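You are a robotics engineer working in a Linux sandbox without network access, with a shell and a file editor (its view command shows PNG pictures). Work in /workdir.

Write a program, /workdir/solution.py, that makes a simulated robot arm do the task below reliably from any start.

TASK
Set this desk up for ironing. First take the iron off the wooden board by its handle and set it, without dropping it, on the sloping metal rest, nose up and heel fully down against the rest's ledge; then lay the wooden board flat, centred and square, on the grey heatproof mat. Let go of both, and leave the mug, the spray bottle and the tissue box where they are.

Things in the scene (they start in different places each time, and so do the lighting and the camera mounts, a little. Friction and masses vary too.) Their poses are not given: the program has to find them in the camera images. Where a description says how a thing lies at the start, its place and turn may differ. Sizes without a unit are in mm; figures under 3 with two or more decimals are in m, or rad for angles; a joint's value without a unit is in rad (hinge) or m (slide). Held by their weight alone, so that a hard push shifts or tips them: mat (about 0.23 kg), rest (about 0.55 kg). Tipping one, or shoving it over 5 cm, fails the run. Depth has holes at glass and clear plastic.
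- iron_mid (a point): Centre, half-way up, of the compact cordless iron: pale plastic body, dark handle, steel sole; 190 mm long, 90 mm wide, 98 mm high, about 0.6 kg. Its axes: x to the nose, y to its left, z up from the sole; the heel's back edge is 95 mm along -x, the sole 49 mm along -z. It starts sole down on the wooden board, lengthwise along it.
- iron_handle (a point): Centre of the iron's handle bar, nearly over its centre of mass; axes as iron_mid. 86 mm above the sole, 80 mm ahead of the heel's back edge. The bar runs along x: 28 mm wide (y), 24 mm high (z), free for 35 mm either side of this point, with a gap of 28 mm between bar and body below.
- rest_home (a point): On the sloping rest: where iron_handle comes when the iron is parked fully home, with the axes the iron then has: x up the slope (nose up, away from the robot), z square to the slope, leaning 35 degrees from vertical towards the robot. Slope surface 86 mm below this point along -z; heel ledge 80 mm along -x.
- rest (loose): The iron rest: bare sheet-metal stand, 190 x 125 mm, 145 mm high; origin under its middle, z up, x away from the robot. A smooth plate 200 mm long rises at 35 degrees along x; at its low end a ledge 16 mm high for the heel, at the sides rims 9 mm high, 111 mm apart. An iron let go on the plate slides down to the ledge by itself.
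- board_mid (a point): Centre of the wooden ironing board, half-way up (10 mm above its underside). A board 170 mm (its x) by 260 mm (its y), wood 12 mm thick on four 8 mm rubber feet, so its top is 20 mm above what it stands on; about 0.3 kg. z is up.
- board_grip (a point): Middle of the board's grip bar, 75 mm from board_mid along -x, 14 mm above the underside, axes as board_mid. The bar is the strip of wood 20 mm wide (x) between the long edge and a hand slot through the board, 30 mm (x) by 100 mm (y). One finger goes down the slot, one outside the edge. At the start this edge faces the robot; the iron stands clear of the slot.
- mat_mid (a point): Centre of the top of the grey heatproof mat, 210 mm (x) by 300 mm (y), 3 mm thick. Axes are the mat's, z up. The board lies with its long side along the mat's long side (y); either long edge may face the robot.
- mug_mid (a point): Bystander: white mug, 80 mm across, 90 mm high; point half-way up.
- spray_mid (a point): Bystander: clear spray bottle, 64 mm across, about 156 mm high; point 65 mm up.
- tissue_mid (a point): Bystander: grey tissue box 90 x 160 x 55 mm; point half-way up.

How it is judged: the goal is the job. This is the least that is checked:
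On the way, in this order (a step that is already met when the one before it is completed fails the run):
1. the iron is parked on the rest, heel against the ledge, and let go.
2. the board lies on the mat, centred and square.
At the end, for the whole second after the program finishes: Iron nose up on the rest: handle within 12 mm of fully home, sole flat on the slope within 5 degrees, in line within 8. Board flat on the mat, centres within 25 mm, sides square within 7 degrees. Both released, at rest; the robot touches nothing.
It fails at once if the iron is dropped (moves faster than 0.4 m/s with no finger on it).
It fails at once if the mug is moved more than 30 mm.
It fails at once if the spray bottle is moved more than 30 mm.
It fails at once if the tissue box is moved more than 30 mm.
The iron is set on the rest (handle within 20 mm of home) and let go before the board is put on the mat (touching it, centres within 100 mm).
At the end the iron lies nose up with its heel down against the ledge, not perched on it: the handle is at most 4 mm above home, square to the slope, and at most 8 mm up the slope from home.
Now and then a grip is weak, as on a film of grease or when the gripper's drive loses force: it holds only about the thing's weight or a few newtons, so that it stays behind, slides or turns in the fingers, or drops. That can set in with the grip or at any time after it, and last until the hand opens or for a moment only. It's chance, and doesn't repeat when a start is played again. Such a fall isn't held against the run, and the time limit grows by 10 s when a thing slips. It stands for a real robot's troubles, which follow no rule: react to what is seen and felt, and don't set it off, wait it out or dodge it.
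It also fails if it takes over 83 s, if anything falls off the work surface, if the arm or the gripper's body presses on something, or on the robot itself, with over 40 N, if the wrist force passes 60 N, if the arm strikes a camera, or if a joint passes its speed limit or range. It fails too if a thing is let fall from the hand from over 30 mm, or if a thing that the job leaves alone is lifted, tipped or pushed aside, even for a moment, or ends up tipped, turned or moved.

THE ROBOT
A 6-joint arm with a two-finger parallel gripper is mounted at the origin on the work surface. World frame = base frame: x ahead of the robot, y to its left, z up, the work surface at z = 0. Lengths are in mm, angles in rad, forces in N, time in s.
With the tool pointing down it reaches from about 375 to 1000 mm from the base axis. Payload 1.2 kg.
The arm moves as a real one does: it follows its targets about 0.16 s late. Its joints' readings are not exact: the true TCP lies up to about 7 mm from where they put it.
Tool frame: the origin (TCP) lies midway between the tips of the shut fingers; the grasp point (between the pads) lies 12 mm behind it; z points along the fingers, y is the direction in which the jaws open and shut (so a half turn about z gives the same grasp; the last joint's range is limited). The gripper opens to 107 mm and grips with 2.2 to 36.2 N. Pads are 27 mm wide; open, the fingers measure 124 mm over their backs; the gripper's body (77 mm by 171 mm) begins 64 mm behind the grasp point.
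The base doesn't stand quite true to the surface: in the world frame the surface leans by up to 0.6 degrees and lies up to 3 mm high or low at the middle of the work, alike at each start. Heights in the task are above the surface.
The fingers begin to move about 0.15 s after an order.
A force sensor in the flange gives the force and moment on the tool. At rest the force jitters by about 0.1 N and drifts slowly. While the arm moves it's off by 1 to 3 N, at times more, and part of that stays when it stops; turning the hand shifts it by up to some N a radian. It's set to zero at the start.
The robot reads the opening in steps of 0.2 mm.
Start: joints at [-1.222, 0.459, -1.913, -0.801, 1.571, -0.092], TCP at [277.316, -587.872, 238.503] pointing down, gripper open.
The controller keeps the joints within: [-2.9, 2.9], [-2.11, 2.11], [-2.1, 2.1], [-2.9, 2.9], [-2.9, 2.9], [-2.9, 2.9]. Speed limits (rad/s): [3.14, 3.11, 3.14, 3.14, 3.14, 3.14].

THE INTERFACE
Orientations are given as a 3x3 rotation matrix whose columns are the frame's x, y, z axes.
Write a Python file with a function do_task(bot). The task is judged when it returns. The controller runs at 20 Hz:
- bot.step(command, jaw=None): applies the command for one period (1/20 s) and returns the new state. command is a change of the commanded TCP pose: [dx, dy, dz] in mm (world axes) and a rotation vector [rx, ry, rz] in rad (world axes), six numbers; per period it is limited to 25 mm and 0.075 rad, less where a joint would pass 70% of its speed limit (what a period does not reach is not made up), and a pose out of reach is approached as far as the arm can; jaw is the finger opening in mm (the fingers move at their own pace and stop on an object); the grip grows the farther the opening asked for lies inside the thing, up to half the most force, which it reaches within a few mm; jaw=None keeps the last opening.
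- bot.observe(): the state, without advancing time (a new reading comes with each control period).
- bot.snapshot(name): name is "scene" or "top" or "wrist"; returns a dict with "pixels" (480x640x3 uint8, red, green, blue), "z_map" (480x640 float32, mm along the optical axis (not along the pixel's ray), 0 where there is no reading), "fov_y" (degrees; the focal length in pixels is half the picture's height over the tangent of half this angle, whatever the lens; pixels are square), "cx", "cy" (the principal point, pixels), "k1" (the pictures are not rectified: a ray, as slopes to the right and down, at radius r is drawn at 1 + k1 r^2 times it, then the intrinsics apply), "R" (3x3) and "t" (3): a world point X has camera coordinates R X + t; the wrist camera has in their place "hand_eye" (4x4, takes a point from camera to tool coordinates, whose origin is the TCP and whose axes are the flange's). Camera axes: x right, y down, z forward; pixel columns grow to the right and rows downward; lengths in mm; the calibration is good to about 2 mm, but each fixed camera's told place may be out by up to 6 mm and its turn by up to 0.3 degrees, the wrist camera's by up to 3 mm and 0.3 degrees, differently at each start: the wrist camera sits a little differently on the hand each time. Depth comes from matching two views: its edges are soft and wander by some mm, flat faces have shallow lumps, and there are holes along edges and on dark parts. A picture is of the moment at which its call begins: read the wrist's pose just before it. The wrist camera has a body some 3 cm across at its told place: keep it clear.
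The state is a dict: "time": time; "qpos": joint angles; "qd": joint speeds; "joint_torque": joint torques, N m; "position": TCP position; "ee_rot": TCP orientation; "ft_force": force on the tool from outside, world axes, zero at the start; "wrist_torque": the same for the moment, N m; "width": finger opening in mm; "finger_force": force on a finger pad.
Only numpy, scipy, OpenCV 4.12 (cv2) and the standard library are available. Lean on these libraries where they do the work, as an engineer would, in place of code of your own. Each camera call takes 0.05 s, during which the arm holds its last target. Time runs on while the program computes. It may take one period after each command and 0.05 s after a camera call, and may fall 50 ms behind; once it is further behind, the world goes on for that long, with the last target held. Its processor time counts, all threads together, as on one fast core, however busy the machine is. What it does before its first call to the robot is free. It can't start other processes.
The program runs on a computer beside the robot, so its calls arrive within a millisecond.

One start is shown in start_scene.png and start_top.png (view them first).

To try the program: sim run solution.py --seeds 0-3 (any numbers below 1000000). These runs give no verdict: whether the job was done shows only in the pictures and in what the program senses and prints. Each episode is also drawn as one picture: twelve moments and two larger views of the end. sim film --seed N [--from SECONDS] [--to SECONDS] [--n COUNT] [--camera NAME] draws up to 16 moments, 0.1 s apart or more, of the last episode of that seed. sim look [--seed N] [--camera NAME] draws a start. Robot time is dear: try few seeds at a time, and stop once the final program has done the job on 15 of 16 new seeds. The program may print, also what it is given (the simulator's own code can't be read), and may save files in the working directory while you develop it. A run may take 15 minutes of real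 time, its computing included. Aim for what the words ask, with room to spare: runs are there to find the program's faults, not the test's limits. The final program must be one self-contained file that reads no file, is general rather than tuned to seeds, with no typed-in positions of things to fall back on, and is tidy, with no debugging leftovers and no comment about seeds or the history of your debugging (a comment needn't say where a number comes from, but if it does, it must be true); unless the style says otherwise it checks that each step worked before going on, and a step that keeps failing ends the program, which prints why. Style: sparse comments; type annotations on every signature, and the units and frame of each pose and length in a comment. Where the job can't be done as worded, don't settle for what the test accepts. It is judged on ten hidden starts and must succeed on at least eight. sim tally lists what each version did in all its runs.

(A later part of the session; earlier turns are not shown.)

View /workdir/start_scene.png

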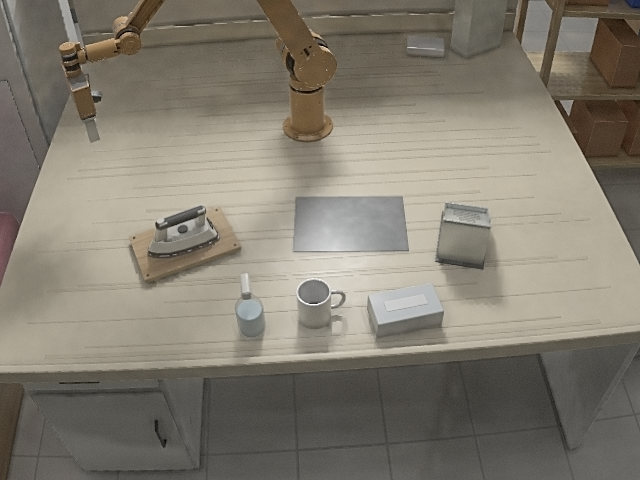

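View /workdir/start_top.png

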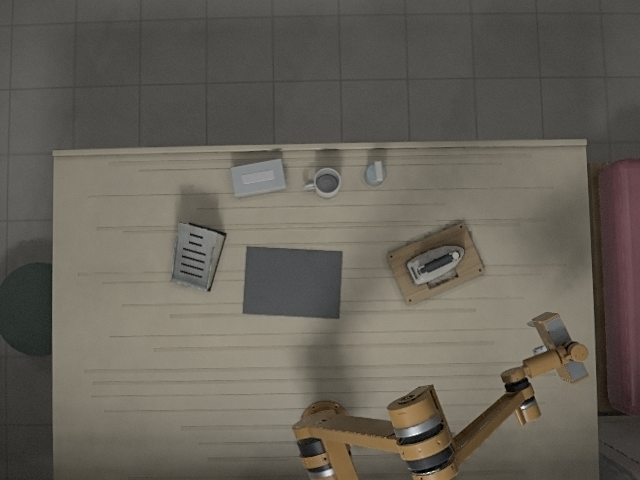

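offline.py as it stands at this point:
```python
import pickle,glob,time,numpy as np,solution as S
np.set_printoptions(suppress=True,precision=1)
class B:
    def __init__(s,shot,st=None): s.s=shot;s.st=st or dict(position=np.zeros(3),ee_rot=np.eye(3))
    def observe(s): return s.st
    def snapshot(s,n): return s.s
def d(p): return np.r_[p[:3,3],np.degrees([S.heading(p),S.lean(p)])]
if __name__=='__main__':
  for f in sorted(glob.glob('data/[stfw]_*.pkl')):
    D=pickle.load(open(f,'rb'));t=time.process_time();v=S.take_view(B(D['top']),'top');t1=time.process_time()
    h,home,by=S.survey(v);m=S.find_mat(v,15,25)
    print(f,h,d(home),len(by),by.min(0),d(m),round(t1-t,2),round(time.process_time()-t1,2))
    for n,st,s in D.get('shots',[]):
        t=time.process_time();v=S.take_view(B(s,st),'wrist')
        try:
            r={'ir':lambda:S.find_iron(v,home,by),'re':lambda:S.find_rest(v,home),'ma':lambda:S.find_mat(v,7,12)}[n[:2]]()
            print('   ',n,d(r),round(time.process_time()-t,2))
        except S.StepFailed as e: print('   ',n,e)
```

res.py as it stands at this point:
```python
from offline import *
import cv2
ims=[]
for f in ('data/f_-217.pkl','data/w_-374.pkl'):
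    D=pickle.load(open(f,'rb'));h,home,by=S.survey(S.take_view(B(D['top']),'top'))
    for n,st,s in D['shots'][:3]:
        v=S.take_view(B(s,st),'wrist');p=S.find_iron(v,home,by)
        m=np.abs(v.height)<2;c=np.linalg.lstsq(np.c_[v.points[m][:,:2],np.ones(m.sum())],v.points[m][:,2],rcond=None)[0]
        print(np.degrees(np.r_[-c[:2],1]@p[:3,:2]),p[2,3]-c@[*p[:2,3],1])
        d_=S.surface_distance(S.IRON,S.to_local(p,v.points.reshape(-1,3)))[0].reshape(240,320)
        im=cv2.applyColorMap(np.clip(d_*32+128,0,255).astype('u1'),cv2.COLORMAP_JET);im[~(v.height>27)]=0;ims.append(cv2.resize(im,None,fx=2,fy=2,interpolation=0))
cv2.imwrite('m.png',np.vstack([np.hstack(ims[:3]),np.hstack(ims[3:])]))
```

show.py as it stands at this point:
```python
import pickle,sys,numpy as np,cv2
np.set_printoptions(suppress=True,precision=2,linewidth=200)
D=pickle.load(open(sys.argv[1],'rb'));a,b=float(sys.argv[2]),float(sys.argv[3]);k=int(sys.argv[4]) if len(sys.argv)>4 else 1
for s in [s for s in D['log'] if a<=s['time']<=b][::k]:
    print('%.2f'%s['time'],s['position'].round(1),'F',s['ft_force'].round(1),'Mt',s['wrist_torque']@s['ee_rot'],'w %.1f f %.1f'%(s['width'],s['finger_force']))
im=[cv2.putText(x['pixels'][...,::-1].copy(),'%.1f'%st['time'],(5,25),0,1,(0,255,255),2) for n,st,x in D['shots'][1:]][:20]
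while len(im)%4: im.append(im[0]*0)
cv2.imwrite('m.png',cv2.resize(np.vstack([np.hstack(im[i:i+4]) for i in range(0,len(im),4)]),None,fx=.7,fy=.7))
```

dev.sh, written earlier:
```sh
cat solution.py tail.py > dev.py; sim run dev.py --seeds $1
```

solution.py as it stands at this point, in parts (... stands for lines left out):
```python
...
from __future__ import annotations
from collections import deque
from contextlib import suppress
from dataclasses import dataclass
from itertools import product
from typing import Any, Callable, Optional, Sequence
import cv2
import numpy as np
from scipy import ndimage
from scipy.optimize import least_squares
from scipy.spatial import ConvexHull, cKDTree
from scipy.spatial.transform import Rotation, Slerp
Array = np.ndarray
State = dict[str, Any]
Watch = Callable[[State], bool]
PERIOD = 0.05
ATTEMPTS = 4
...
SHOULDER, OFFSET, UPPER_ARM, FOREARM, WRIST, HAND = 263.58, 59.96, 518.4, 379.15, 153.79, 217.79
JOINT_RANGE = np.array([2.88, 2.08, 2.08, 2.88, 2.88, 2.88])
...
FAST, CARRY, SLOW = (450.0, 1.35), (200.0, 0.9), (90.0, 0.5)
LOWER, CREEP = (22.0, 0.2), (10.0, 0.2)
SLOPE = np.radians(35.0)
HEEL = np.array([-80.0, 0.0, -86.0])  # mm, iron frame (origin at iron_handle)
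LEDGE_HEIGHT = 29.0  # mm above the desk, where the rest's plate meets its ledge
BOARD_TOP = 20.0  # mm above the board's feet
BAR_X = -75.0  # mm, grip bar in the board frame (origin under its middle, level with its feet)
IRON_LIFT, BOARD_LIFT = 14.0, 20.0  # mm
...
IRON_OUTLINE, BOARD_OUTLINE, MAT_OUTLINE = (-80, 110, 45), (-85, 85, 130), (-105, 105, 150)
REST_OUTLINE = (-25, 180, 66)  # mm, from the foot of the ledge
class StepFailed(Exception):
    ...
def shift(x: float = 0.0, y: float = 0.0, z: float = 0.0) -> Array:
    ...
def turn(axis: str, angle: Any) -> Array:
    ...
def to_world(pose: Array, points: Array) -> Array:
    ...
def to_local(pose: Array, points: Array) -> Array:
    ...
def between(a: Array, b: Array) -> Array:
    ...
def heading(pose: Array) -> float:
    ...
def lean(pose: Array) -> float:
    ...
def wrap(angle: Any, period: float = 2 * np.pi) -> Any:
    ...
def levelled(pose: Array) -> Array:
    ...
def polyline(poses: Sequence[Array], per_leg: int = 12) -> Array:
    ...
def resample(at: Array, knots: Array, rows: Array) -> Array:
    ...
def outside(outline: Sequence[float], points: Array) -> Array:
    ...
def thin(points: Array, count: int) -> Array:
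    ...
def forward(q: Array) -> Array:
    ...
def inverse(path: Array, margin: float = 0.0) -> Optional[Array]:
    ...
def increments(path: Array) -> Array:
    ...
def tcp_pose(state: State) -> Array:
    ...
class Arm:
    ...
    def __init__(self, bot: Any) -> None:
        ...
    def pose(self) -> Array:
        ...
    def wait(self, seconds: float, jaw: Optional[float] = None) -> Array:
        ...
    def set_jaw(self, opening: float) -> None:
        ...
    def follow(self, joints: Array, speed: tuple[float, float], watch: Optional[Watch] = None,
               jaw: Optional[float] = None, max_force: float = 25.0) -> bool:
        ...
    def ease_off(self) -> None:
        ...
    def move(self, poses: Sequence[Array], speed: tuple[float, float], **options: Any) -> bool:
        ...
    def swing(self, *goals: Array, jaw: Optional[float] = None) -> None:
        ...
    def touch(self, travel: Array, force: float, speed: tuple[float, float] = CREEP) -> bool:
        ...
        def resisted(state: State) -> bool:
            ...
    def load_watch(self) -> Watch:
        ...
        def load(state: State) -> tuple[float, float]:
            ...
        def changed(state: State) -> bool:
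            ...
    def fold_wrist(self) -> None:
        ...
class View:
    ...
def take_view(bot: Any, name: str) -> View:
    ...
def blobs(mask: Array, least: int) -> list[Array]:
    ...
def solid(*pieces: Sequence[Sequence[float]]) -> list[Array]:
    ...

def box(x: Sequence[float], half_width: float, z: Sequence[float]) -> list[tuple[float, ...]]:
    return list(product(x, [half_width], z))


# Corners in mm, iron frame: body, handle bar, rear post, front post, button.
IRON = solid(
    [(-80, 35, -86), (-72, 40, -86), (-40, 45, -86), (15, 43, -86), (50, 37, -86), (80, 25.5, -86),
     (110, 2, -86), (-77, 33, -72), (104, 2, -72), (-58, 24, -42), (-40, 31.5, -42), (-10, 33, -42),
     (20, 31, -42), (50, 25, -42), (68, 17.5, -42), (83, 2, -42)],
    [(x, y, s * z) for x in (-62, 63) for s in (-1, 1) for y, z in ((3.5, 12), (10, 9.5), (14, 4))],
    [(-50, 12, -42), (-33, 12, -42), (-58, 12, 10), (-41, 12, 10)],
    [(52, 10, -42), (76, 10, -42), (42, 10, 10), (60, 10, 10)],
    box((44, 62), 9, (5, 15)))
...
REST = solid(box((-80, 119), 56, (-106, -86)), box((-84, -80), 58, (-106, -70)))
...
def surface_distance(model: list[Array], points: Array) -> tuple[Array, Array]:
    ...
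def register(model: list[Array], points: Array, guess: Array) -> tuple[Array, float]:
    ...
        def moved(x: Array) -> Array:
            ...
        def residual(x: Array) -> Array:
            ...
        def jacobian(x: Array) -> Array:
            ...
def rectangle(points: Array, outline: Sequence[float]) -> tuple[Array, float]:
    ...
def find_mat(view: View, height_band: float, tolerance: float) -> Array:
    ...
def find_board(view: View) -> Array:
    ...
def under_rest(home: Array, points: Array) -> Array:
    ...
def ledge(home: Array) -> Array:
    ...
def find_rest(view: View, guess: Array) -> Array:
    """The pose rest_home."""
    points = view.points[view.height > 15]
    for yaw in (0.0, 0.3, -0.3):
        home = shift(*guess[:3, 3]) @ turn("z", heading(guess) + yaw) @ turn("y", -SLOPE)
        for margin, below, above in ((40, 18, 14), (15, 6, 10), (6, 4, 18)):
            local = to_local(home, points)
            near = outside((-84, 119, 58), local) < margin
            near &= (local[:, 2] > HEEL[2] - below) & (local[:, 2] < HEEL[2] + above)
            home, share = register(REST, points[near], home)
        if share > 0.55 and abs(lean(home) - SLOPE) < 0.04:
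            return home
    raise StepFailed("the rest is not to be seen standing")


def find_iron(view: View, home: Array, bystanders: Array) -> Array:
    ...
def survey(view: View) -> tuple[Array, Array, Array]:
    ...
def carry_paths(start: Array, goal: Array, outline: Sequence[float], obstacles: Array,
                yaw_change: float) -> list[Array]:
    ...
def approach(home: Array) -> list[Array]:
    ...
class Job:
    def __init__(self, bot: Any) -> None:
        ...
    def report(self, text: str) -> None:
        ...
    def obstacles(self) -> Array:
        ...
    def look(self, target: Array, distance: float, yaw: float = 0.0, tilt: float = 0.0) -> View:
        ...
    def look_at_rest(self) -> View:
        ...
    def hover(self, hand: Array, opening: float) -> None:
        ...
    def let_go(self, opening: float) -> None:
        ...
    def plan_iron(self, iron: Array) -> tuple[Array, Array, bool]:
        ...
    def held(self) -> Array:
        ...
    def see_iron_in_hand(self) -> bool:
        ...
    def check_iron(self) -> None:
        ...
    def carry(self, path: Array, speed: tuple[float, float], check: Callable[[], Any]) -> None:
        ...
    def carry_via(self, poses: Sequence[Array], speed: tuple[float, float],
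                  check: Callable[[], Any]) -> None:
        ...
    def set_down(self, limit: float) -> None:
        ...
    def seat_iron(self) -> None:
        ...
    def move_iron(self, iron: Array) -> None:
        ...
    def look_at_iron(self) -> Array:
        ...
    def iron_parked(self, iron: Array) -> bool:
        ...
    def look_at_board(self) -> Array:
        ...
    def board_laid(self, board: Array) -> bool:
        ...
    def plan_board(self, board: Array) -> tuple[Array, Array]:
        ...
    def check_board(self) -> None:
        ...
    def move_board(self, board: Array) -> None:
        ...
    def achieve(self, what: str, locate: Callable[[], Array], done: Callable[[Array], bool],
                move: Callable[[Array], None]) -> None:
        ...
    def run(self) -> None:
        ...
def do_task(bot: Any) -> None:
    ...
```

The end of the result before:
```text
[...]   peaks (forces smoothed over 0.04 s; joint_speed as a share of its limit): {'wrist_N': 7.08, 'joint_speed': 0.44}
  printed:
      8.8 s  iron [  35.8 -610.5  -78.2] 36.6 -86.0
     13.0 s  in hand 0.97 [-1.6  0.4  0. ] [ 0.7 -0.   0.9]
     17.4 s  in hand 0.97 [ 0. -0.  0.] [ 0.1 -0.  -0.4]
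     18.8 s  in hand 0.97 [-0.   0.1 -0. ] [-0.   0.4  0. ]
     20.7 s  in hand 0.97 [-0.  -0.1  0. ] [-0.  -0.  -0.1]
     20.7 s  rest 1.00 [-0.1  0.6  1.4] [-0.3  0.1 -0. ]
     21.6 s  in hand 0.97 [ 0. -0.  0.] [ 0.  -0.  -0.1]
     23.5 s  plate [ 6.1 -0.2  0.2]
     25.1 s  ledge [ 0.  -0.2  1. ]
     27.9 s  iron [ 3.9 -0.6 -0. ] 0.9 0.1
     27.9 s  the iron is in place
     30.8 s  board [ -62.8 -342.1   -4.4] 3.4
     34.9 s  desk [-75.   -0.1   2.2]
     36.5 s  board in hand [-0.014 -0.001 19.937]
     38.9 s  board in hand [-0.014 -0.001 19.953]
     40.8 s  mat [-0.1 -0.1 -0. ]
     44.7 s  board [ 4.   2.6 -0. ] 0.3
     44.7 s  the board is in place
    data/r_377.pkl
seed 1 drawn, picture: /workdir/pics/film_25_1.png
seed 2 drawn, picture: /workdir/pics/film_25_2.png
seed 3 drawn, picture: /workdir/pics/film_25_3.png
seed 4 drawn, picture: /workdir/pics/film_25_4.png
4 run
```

```bash
cd /workdir; cat > res.py <<'E'
from offline import *
import cv2
im=np.zeros((1300,1900,3),'u1')
for k,f in enumerate(('data/r_17129.pkl','data/r_377.pkl')):
    D=pickle.load(open(f,'rb'));h,home,by=S.survey(S.take_view(B(D['shots'][0][2]),'top'))
    by=by[by[:,0]>690]
    for j,i in enumerate((1,8)):
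        n,st,s=D['shots'][i];v=S.take_view(B(s,st),'wrist');home=S.find_rest(v,home);print(d(home))
        L=S.to_local(home,v.points[v.height>10]);L=L[(abs(L[:,1])<53)&(L[:,2]<-40)&(L[:,2]>-100)&(abs(L[:,0])<130)]
        oy=(2*k+j)*320
        for x in(-80,119): im[oy:oy+300,int(x*7+900)]=(0,0,255)
        im[(oy+(-40-L[:,2])*5).astype(int),(L[:,0]*7+900).astype(int).clip(0,1899)]=np.where(abs(L[:,1:2])>42,(0,255,255),(255,255,255))
        if j: print(d(S.between(home,S.find_iron(v,home,by))))
cv2.imwrite('m.png',im)
E
python3 res.py
```

View /workdir/m.png

```text
[449.5 367.5 149.8   2.3  35.1]
[448.  367.3 149.7   1.8  35.1]
[-0.2 -0.  -0.1  0.2  0.6]
[468.4 370.2 144.2  -0.   35.1]
[467.3 370.4 144.1   0.1  35.1]
[ 3.9 -0.6 -0.   0.1  0.9]
```

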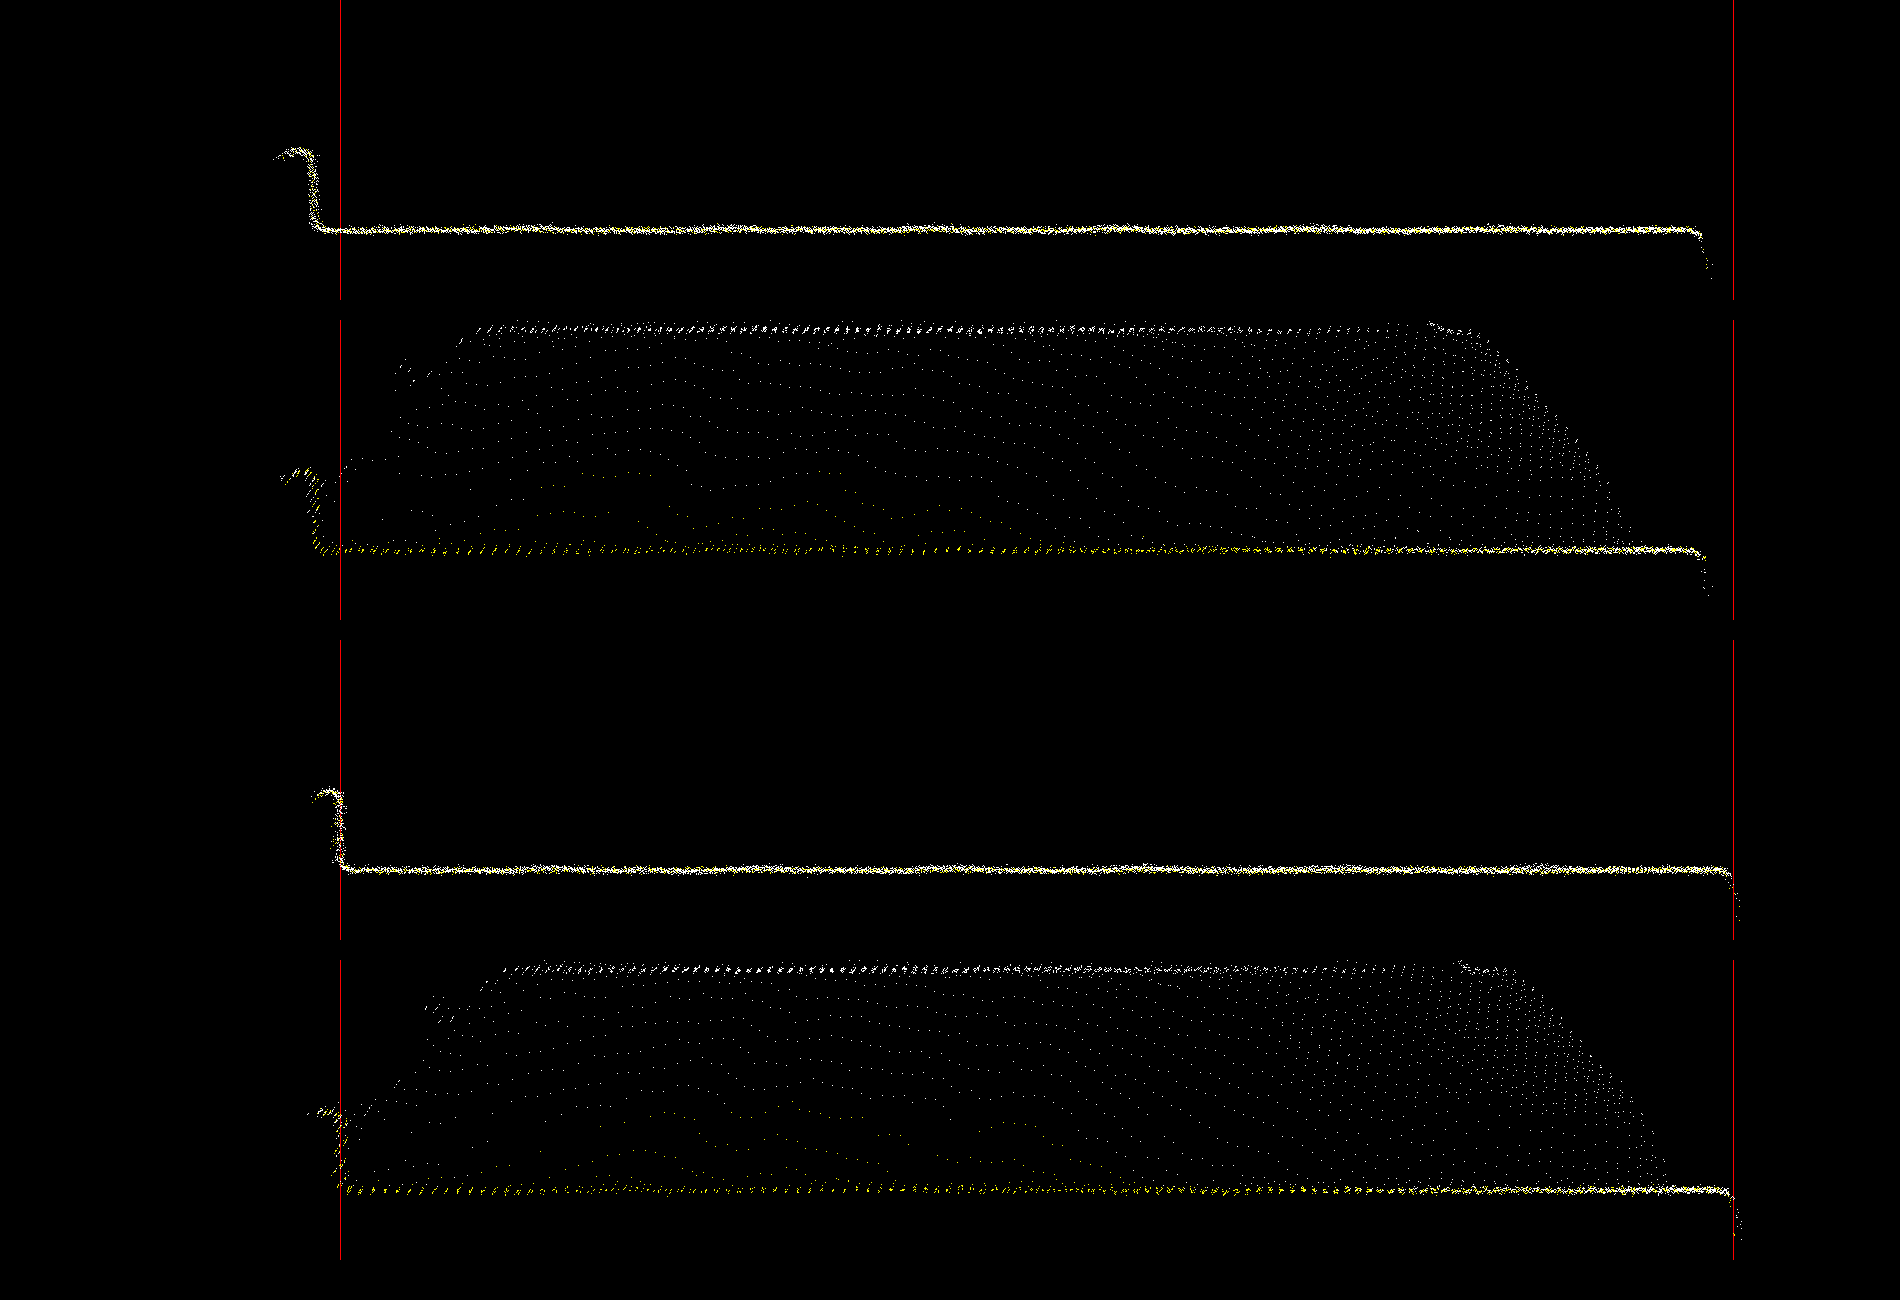

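```bash
cd /workdir; python3 show.py data/r_377.pkl 23.3 25.6; cat > res.py <<'E'
from offline import *
import cv2
im=np.zeros((1400,1900,3),'u1')
D=pickle.load(open('data/r_377.pkl','rb'));h,home,by=S.survey(S.take_view(B(D['shots'][0][2]),'top'));by=by[by[:,0]>690]
V=[S.take_view(B(s,st),'wrist') for n,st,s in D['shots'][1:9]]
home=S.find_rest(V[0],home)
for k,i in enumerate((1,6)):
    v=V[i]
    if i==1: p=S.find_iron(v,home,by)
    else:
        g=home@S.shift(9,0,12);pts=v.points[v.height>27];pts=pts[(S.to_local(g,pts)[:,2]>-84)&(S.outside(S.IRON_OUTLINE,S.to_local(g,pts))<5)];p=S.register(S.IRON,pts,g)[0];print(d(S.between(home,p)))
    L=S.to_local(p,v.points[v.height>10]);L=L[(abs(L[:,1])<35)&(L[:,2]<20)&(L[:,2]>-110)&(abs(L[:,0])<130)]
    oy=k*700
    for x in(-80,-62,63,110): im[oy:oy+690,int(x*7+900)]=(0,0,255)
    im[oy+530]=(0,0,255)
    im[(oy+(20-L[:,2])*5).astype(int),(L[:,0]*7+900).astype(int).clip(0,1899)]=255
cv2.imwrite('m.png',im)
E
python3 res.py
```

View /workdir/m.png

```text
23.32 [484.3 369.8 135. ] F [ 1.3  4.7 -5.5] Mt [-0.17  1.14 -0.04] w 28.0 f 18.1
23.37 [484.6 369.8 134.6] F [ 0.7  4.2 -5.9] Mt [-0.16  1.15 -0.04] w 28.0 f 18.1
23.42 [484.7 369.8 134.3] F [-1.6  5.3 -0.4] Mt [-0.08  0.9  -0.08] w 28.0 f 18.0
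23.47 [485.  369.8 134.3] F [-1.8  4.2  0.7] Mt [ 0.02  0.85 -0.09] w 28.0 f 18.0
23.52 [485.1 369.8 134.3] F [-1.   4.6 -0.8] Mt [-0.04  0.94 -0.08] w 28.0 f 18.0
23.57 [485.1 369.8 134.3] F [-1.   4.5 -0.5] Mt [-0.03  0.92 -0.08] w 28.0 f 18.0
23.62 [485.1 369.8 134.3] F [-0.7  4.4 -1.8] Mt [-0.01  0.95 -0.05] w 28.0 f 18.0
23.67 [485.1 369.8 134.2] F [-0.7  4.3 -2.5] Mt [-0.    0.98 -0.05] w 28.0 f 18.0
23.72 [485.1 369.9 134.2] F [-0.2  4.4 -2.8] Mt [-0.01  1.01 -0.04] w 28.0 f 18.0
23.77 [485.  369.9 134.2] F [ 0.   4.6 -3. ] Mt [-0.05  1.   -0.06] w 28.0 f 18.0
23.82 [484.9 369.8 134.2] F [ 0.2  4.5 -3.8] Mt [-0.08  1.02 -0.06] w 28.0 f 18.0
23.87 [484.9 369.8 134.1] F [ 0.9  4.5 -4.9] Mt [-0.13  1.06 -0.05] w 28.0 f 18.0
23.92 [484.8 369.7 134.2] F [ 0.9  4.6 -5.3] Mt [-0.17  1.08 -0.05] w 28.0 f 18.0
23.97 [484.7 369.7 134.2] F [ 1.1  5.1 -5.5] Mt [-0.18  1.1  -0.04] w 28.0 f 18.0
24.02 [484.7 369.7 134.3] F [ 1.1  4.7 -5.7] Mt [-0.17  1.13 -0.04] w 28.0 f 18.1
24.07 [484.6 369.6 134.4] F [ 1.4  4.8 -5.4] Mt [-0.17  1.15 -0.04] w 28.0 f 18.1
24.12 [484.6 369.6 134.5] F [ 1.1  4.5 -5.7] Mt [-0.17  1.14 -0.04] w 28.0 f 18.1
24.17 [484.6 369.6 134.6] F [ 1.   4.7 -5.8] Mt [-0.17  1.13 -0.04] w 28.0 f 18.1
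24.22 [484.6 369.6 134.7] F [ 0.9  4.6 -5.8] Mt [-0.17  1.14 -0.04] w 28.0 f 18.1
24.27 [484.6 369.6 134.8] F [ 1.1  4.5 -6. ] Mt [-0.17  1.14 -0.04] w 28.0 f 18.1
24.32 [484.5 369.5 134.8] F [ 1.2  4.7 -5.5] Mt [-0.18  1.14 -0.03] w 28.0 f 18.1
24.37 [484.3 369.4 134.7] F [ 1.2  5.1 -5.7] Mt [-0.17  1.13 -0.04] w 28.0 f 18.1
24.42 [483.9 369.3 134.6] F [ 1.   4.8 -6.1] Mt [-0.16  1.13 -0.04] w 28.0 f 18.0
24.47 [483.5 369.4 134.3] F [ 1.8  4.7 -6. ] Mt [-0.17  1.14 -0.05] w 28.0 f 18.1
24.52 [483.1 369.5 134. ] F [ 1.5  5.2 -6.3] Mt [-0.18  1.14 -0.04] w 28.0 f 18.1
24.57 [482.7 369.5 133.8] F [ 1.6  5.2 -5.9] Mt [-0.18  1.13 -0.04] w 28.0 f 18.1
24.62 [482.2 369.6 133.5] F [ 1.5  4.8 -6.2] Mt [-0.17  1.14 -0.04] w 28.0 f 18.1
24.67 [481.8 369.6 133.2] F [ 1.5  5.  -5.9] Mt [-0.18  1.13 -0.05] w 28.0 f 18.1
24.72 [481.4 369.6 132.9] F [ 1.9  4.9 -5.3] Mt [-0.18  1.13 -0.03] w 28.0 f 18.1
24.77 [481.  369.7 132.7] F [ 2.2  4.7 -5.7] Mt [-0.18  1.13 -0.04] w 28.0 f 18.1
24.82 [480.6 369.7 132.4] F [ 1.9  4.6 -5.8] Mt [-0.17  1.14 -0.04] w 28.0 f 18.1
24.87 [480.2 369.7 132.1] F [ 1.5  4.5 -6.1] Mt [-0.17  1.14 -0.04] w 28.0 f 18.1
24.92 [479.9 369.7 131.8] F [ 1.7  4.6 -5.8] Mt [-0.16  0.98 -0.02] w 28.0 f 18.0
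24.97 [479.7 369.7 131.7] F [ 2.5  4.3 -5.1] Mt [-0.16  0.78  0.  ] w 28.0 f 18.0
25.02 [479.6 369.7 131.6] F [ 3.   4.1 -4.1] Mt [-0.16  0.59  0.01] w 28.0 f 18.0
25.07 [479.4 369.8 131.5] F [ 3.8  4.6 -4.3] Mt [-0.14  0.43 -0.  ] w 28.0 f 18.0
25.12 [479.  369.8 131.2] F [ 3.7  4.8 -4.2] Mt [-0.17  0.5  -0.03] w 28.0 f 18.0
25.17 [478.6 369.7 131.1] F [ 2.6  4.7 -3.7] Mt [-0.15  0.64 -0.05] w 28.0 f 18.0
25.22 [478.6 369.7 131.1] F [ 2.7  4.8 -4.7] Mt [-0.13  0.75 -0.05] w 28.0 f 18.0
25.27 [478.6 369.7 131.1] F [ 3.1  4.7 -5.3] Mt [-0.12  0.8  -0.05] w 28.0 f 18.0
25.32 [478.7 369.7 131.5] F [ 1.4  4.6 -1.3] Mt [-0.12  0.39 -0.03] w 32.5 f 0.0
25.37 [478.9 370.  131.9] F [ 1.7  4.5 -0.6] Mt [-0.15  0.38 -0.03] w 40.9 f 0.0
25.42 [479.1 370.  132.1] F [ 1.4  4.8 -0.5] Mt [-0.15  0.38 -0.03] w 50.7 f 0.0
25.47 [479.2 370.  132.1] F [ 1.2  4.6 -0.7] Mt [-0.15  0.38 -0.03] w 58.0 f 0.0
25.52 [479.2 369.9 132.1] F [ 1.5  4.3 -1.2] Mt [-0.15  0.38 -0.04] w 60.6 f 0.0
25.57 [479.3 369.8 132.1] F [ 1.6  4.4 -0.6] Mt [-0.15  0.38 -0.04] w 61.4 f 0.0
[ 9.   0.5 13.4  0.1  0.4]
```

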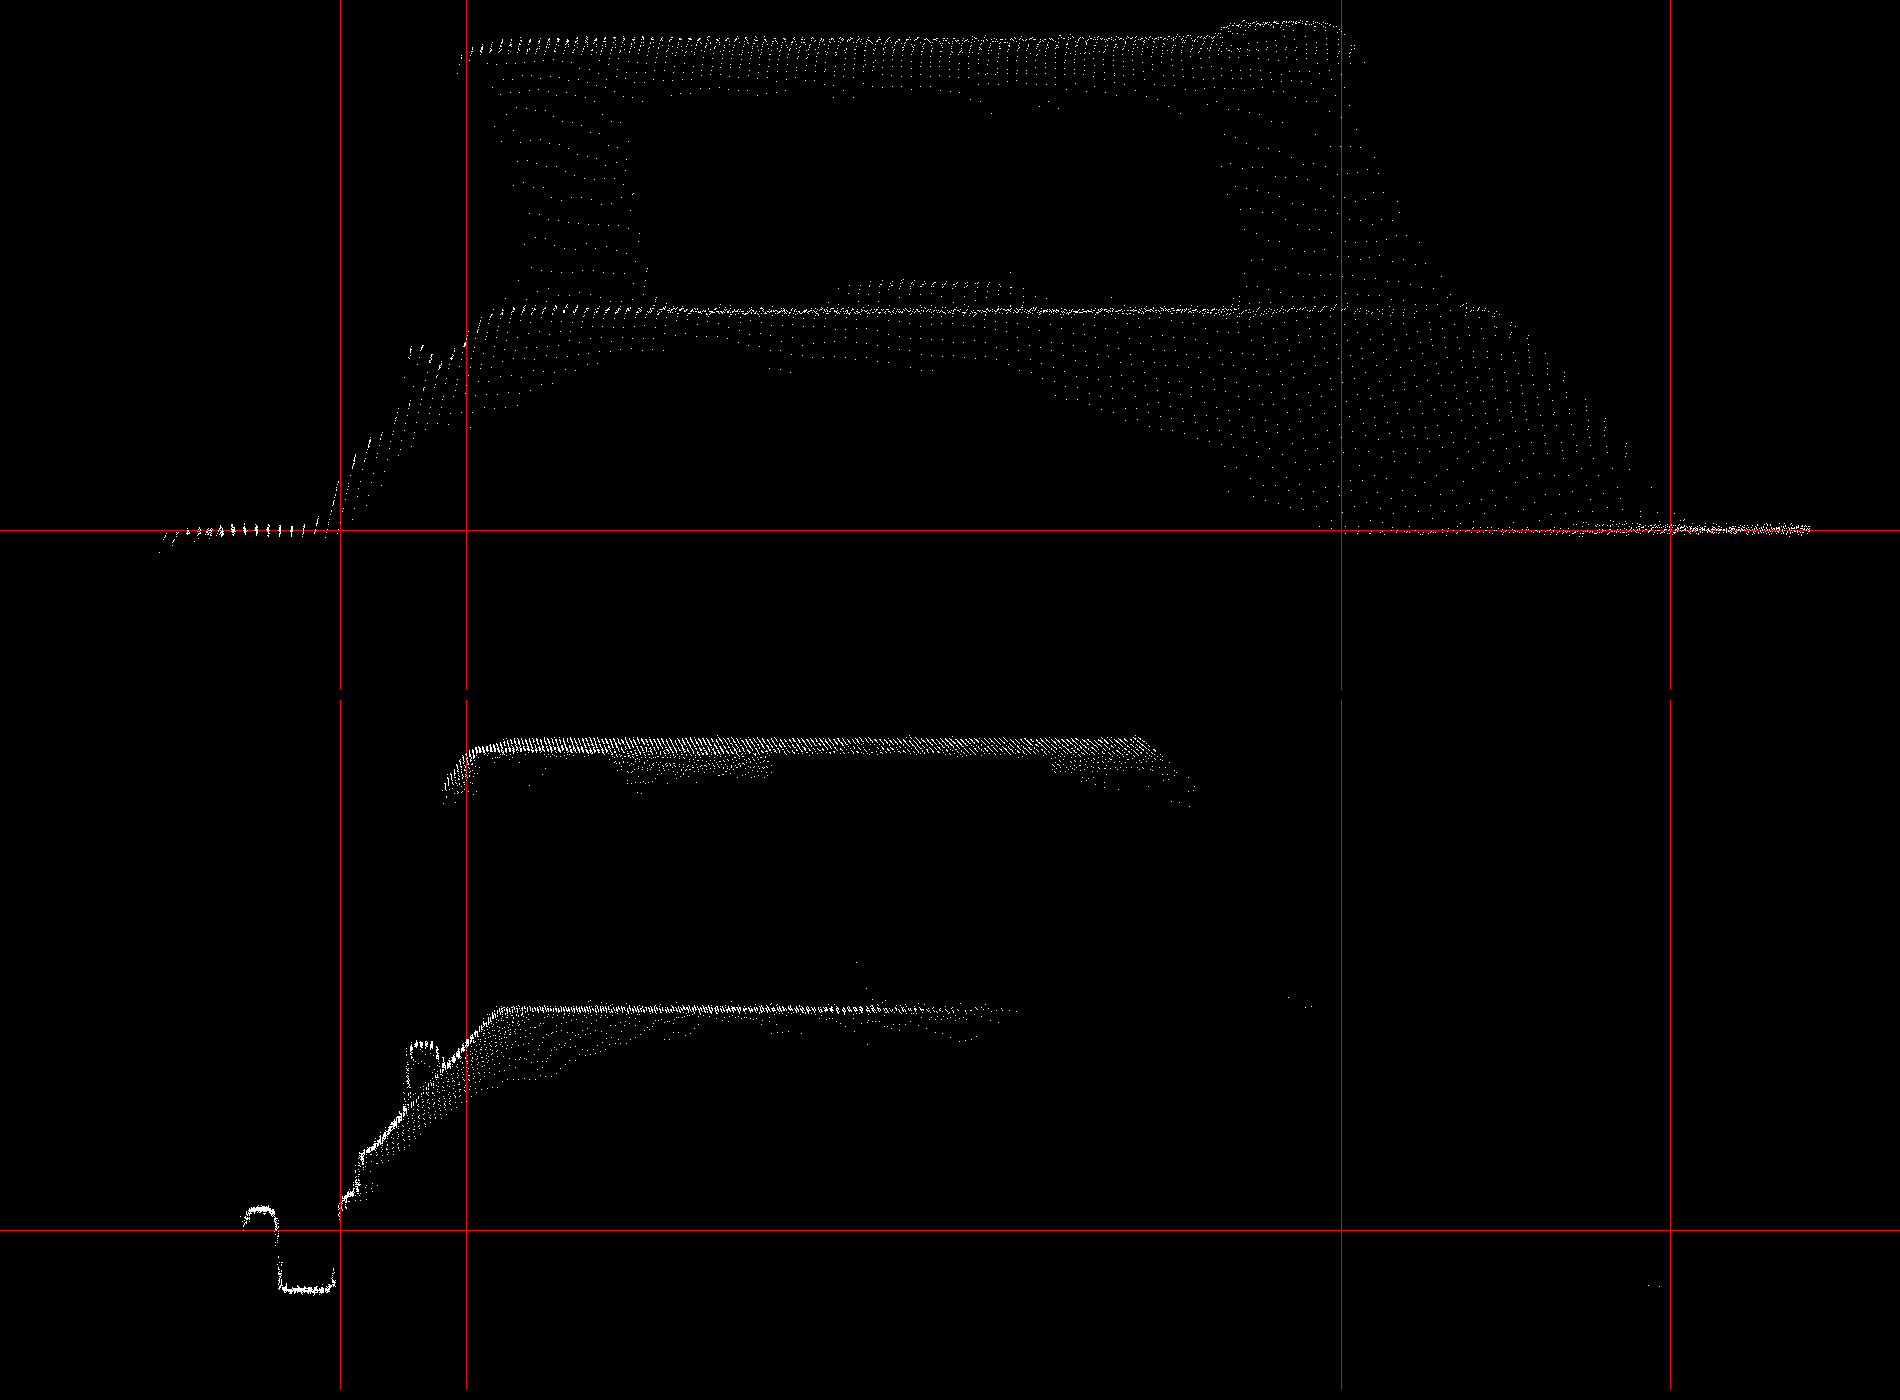

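```bash
cd /workdir; python3 - <<'E'
s=open('solution.py').read()
def sub(a,b):
    global s
    assert a in s,a
    s=s.replace(a,b)
sub("(104, 2, -72)","(106, 2, -72)");sub("(68, 17.5, -42), (83, 2, -42)","(70, 17.5, -42), (86, 2, -42)");sub("(80, 25.5, -86)","(82, 25.5, -86)")
sub("(76, 10, -42), (42, 10, 10), (60, 10, 10)","(78, 10, -42), (43, 10, 10), (62, 10, 10)")
sub('''< 0.04:
            return home
''','''< 0.04:
            # The ledge is too thin to fix the place along the slope; the plate's top edge does.
            local = to_local(home, points)
            plate = local[(outside((60, 135, 50), local) == 0) & (np.abs(local[:, 2] - HEEL[2]) < 2.5)]
            return home @ shift(x=np.percentile(plate[:, 0], 99.7) - 118.5) if len(plate) > 100 else home
''')
open('solution.py','w').write(s)
E
cat > res.py <<'E'
from offline import *
for f in sorted(glob.glob('data/r_*.pkl')):
    D=pickle.load(open(f,'rb'));h,home,by=S.survey(S.take_view(B(D['shots'][0][2]),'top'));by=by[by[:,0]>690];o=[]
    for i in (1,8):
        n,st,s=D['shots'][i];v=S.take_view(B(s,st),'wrist');home=S.find_rest(v,home);o.append(d(home))
    print(f,*o,d(S.between(home,S.find_iron(v,home,by))))
E
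python3 res.py
```

```text
data/r_17129.pkl [446.1 367.3 147.4   2.3  35.1] [445.  367.3 147.5   1.9  35.1] [ 1.6 -0.1 -0.   0.1  0.6]
data/r_1807.pkl [427.4 370.3 148.9   0.8  35.1] [426.9 370.3 149.    1.6  35. ] [ 1.5 -0.  -0.2 -0.   0.7]
data/r_20776.pkl [471.5 404.  147.6 -11.7  34.9] [471.3 404.2 147.8 -11.6  34.9] [ 1.7 -0.5 -0.2 -0.3  1.1]
data/r_377.pkl [468.3 370.2 144.1  -0.   35.1] [467.6 370.4 144.3   0.1  35.1] [ 1.9 -0.6 -0.   0.1  0.9]
data/r_7645.pkl [490.5 419.2 148.2 -17.   35.1] [490.5 418.5 148.1 -16.2  35. ] [ 1.2 -0.2 -0.2 -0.1  1.1]
```

```bash
cd /workdir; cat > plan.py <<'E'
from offline import *
from collections import Counter
rng=np.random.default_rng(1);C=Counter();T=[]
def ring(c,r): a=np.linspace(0,6.28,60);return np.c_[c[0]+r*np.cos(a),c[1]+r*np.sin(a),a*0]
def edge(o,p): return S.to_world(p,np.array([(x,y,0) for x in np.linspace(o[0],o[1],15) for y in np.linspace(-o[2],o[2],15)]))
n=0
while n<300:
    sg=rng.choice([-1,1]);U=rng.uniform
    r=U(555,700);az=sg*U(.33,.8);board=S.shift(r*np.cos(az),r*np.sin(az))@S.turn('z',U(-.7,.7))
    iron=board@S.shift(U(10,38),U(-35,35),106)@S.turn('z',rng.choice([-1,1])*np.pi/2+U(-.22,.22))
    home=S.shift(U(420,510),-sg*U(325,425),146)@S.turn('z',U(-.35,.35))@S.turn('y',-S.SLOPE)
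    mat=S.shift(U(430,610),U(-120,140),3)@S.turn('z',U(-.13,.13))
    by=np.vstack([ring((U(730,800),U(-170,-90)),34),ring((U(740,800),U(-30,40)),42),edge((-45,45,80),S.shift(U(740,800),U(170,290))@S.turn('z',U(-.25,.25)))])
    rest=edge(S.REST_OUTLINE,S.ledge(home))
    if min(S.outside(S.BOARD_OUTLINE,S.to_local(board,np.vstack([by,edge(S.MAT_OUTLINE,mat)]))).min(),S.outside(S.MAT_OUTLINE,S.to_local(mat,np.vstack([by,rest]))).min(),S.outside(S.REST_OUTLINE,S.to_local(S.ledge(home),by)).min())<8: continue
    n+=1;J=S.Job.__new__(S.Job);J.home=home;J.mat=mat;J.bystanders=by
    t=time.process_time()
    try: g,p,_=J.plan_iron(iron);C['iron',round(g[0,0],2)]+=1
    except S.StepFailed: C['ironfail']+=1;print('iron',d(iron),np.hypot(*iron[:2,3]).round(),d(home))
    T.append(time.process_time()-t)
    try: J.plan_board(board)
    except S.StepFailed: C['boardfail']+=1;print('board',d(board),d(mat))
print(C,np.percentile(T,[50,90,100])*1000)
E
OMP_NUM_THREADS=1 python3 plan.py; sh dev.sh 5-8 | grep -v "in hand"
```

```text
iron [ 399.4  372.7  106.  -126.4    0. ] 546.0 [ 424.2 -331.8  146.   -16.8   35. ]
iron [537.1 460.5 106.  -54.4   0. ] 707.0 [ 475.3 -350.   146.   -16.    35. ]
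iron [ 513.4 -424.5  106.   -87.2    0. ] 666.0 [423.1 329.6 146.  -10.8  35. ]
iron [422.1 392.  106.   92.4   0. ] 576.0 [ 426.  -393.1  146.    17.    35. ]
iron [ 586.2 -442.1  106.  -133.2    0. ] 734.0 [451.3 382.8 146.    6.1  35. ]
iron [584.3 377.8 106.  103.8   0. ] 696.0 [ 422.4 -340.1  146.   -18.9   35. ]
iron [ 564.6 -407.6  106.   -94.2    0. ] 696.0 [458.4 340.2 146.  -15.9  35. ]
iron [607.9 345.8 106.   87.8   0. ] 699.0 [ 422.7 -335.7  146.    -9.8   35. ]
iron [ 606.1 -346.4  106.  -123.5    0. ] 698.0 [490.5 402.6 146.   -7.6  35. ]
iron [ 505.3 -489.9  106.  -106.2    0. ] 704.0 [424.9 416.9 146.   14.2  35. ]
iron [ 570.6 -407.2  106.   -74.8    0. ] 701.0 [422.7 330.2 146.   -1.7  35. ]
iron [515.4 458.  106.  113.    0. ] 689.0 [ 426.8 -416.7  146.    12.    35. ]
iron [ 501.4 -486.7  106.  -121.4    0. ] 699.0 [453.  344.4 146.    0.1  35. ]
iron [516.4 475.4 106.  -48.4   0. ] 702.0 [ 502.8 -421.4  146.     8.    35. ]
iron [584.2 427.1 106.   42.9   0. ] 724.0 [ 438.1 -366.   146.    -4.4   35. ]
iron [654.4 306.3 106.  116.7   0. ] 723.0 [ 509.3 -349.4  146.     1.9   35. ]
iron [ 508.  -473.   106.  -125.6    0. ] 694.0 [436.5 345.1 146.   -8.8  35. ]
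iron [536.6 452.5 106.   78.8   0. ] 702.0 [ 457.6 -360.2  146.     3.5   35. ]
iron [ 587.5 -321.3  106.   -55.8    0. ] 670.0 [422.3 335.5 146.    9.5  35. ]
iron [ 522.8 -493.8  106.   129.1    0. ] 719.0 [434.6 379.1 146.  -17.   35. ]
iron [ 529.6 -484.8  106.    53.8    0. ] 718.0 [471.7 336.5 146.  -12.7  35. ]
iron [571.4 416.9 106.  113.6   0. ] 707.0 [ 475.  -350.8  146.   -18.6   35. ]
iron [ 413.9  378.7  106.  -131.5    0. ] 561.0 [ 421.5 -390.3  146.   -14.8   35. ]
iron [542.2 428.5 106.  113.1   0. ] 691.0 [ 432.1 -345.4  146.   -15.9   35. ]
iron [ 591.1 -375.8  106.   -95.2    0. ] 700.0 [420.8 388.6 146.   10.9  35. ]
iron [564.7 448.  106.  110.7   0. ] 721.0 [ 504.8 -388.5  146.   -10.8   35. ]
iron [491.7 453.9 106.   72.6   0. ] 669.0 [ 430.2 -399.2  146.    15.6   35. ]
iron [ 414.7 -389.8  106.   126.1    0. ] 569.0 [453.  366.1 146.   17.2  35. ]
iron [ 477.6 -435.9  106.   -79.2    0. ] 647.0 [458.8 332.8 146.  -11.8  35. ]
iron [522.3 459.6 106.   51.5   0. ] 696.0 [ 435.7 -333.9  146.   -15.9   35. ]
iron [ 494.1 -497.7  106.   -83.5    0. ] 701.0 [460.4 375.  146.    7.1  35. ]
iron [526.4 481.4 106.  -62.1   0. ] 713.0 [ 451.4 -386.2  146.    16.7   35. ]
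iron [462.3 443.4 106.   68.8   0. ] 641.0 [ 446.8 -397.2  146.     6.5   35. ]
iron [530.3 492.8 106.  -52.1   0. ] 724.0 [ 446.6 -335.7  146.   -17.7   35. ]
iron [ 570.4 -372.7  106.   -57.7    0. ] 681.0 [470.7 331.5 146.   18.   35. ]
iron [ 674.3 -301.   106.  -105.8    0. ] 738.0 [500.1 372.6 146.    8.7  35. ]
iron [545.1 484.4 106.  135.4   0. ] 729.0 [ 499.6 -360.1  146.    10.4   35. ]
iron [545.5 474.8 106.  -42.9   0. ] 723.0 [ 445.9 -367.3  146.     7.6   35. ]
iron [565.4 409.4 106.   49.6   0. ] 698.0 [ 448.7 -391.1  146.    -7.3   35. ]
Counter({('iron', np.float64(-1.0)): 178, ('iron', np.float64(-0.99)): 66, 'ironfail': 39, ('iron', np.float64(-0.96)): 13, ('iron', np.float64(0.99)): 2, ('iron', np.float64(1.0)): 1, ('iron', np.float64(0.96)): 1}) [29.  45.4 78.7]
seed 5: ran (45.47 s, 0.52 s of it while the program computed)
  peaks (forces smoothed over 0.04 s; joint_speed as a share of its limit): {'wrist_N': 7.57, 'joint_speed': 0.44}
  printed:
      7.9 s  iron [-76.3 689.3  10.7] 35.8 -80.5
     19.8 s  rest 1.00 [-0.4  1.3 -0.2] [-0.   0.  -0.3]
     22.6 s  plate [ 6.1 -0.1 -0.3]
     24.2 s  ledge [ 0.7 -0.3  0.4]
     26.8 s  iron [ 2.   0.3 -0.2] 0.6 -0.0
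     26.8 s  the iron is in place
     30.0 s  board [-91.5 388.2  -0.4] 6.9
     34.2 s  desk [-75.   -0.1   0.6]
     40.2 s  mat [-0.  -0.1  0.2]
     44.0 s  board [-0.4 -1.8 -0.2] 0.4
     44.0 s  the board is in place
    data/r_364.pkl
seed 6: ran (47.65 s, 0.3 s of it while the program computed)
  peaks (forces smoothed over 0.04 s; joint_speed as a share of its limit): {'wrist_N': 6.5, 'joint_speed': 0.43}
  printed:
      8.3 s  iron [ 151.   764.9 -146.4] 35.7 81.3
     21.3 s  rest 1.00 [-1.2  1.1  0.3] [-0.1  0.  -0.3]
     24.1 s  plate [ 6.1 -0.1  0.2]
     25.7 s  ledge [ 0.6 -0.2  1.3]
     28.5 s  iron [ 2.   0.6 -0.1] 0.8 -0.5
     28.5 s  the iron is in place
     31.7 s  board [-97.8 396.7  -0.4] -0.1
     36.3 s  desk [-74.9  -0.1  -2.8]
     42.4 s  mat [ 0.  -0.1  0.2]
     46.2 s  board [ 3.7 -1.6 -0. ] 0.0
     46.2 s  the board is in place
    data/r_25613.pkl
seed 7: ran (47.04 s, 0.39 s of it while the program computed)
  peaks (forces smoothed over 0.04 s; joint_speed as a share of its limit): {'wrist_N': 9.81, 'joint_speed': 0.44}
  printed:
      9.2 s  iron [  65.2 -675.5  -96.5] 36.5 -73.6
     21.4 s  rest 1.00 [-1.1  0.5  2.3] [-0.1  0.   0.1]
     24.1 s  plate [ 6.1 -0.2  0.1]
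     25.7 s  ledge [ 0.3 -0.2  1.2]
     28.5 s  iron [ 1.5 -0.6 -0.1] 0.8 0.1
     28.5 s  the iron is in place
     31.6 s  board [  25.  -352.6   -4.9] 29.1
     35.7 s  desk [-75.   -0.1  -1.5]
     41.7 s  mat [-0.1 -0.1  1. ]
     45.6 s  board [3.3 1.7 0.1] 0.3
     45.6 s  the board is in place
    data/r_6011.pkl
seed 8: ran (45.06 s, 0.41 s of it while the program computed)
  peaks (forces smoothed over 0.04 s; joint_speed as a share of its limit): {'wrist_N': 7.35, 'joint_speed': 0.43}
  printed:
      7.9 s  iron [-40.9 706.5 -16.5] 35.8 -70.5
     19.7 s  rest 1.00 [-0.6  0.8  0.7] [-0.1  0.  -0.2]
     22.5 s  plate [ 6.1 -0.1  0.1]
     24.2 s  ledge [-1.1 -0.2  1.1]
     27.0 s  iron [ 2.3  0.6 -0.2] 0.6 -0.2
     27.0 s  the iron is in place
     30.1 s  board [ 33.  318.8  -1.1] 15.4
     34.3 s  desk [-75.   -0.2  -1.8]
     39.9 s  mat [-0.  -0.1  0.7]
     43.6 s  board [ 2.9  0.3 -0.2] -0.3
     43.6 s  the board is in place
    data/r_34011.pkl
seed 5 drawn, picture: /workdir/pics/film_29_5.png
seed 6 drawn, picture: /workdir/pics/film_29_6.png
seed 7 drawn, picture: /workdir/pics/film_29_7.png
seed 8 drawn, picture: /workdir/pics/film_29_8.png
4 run
```

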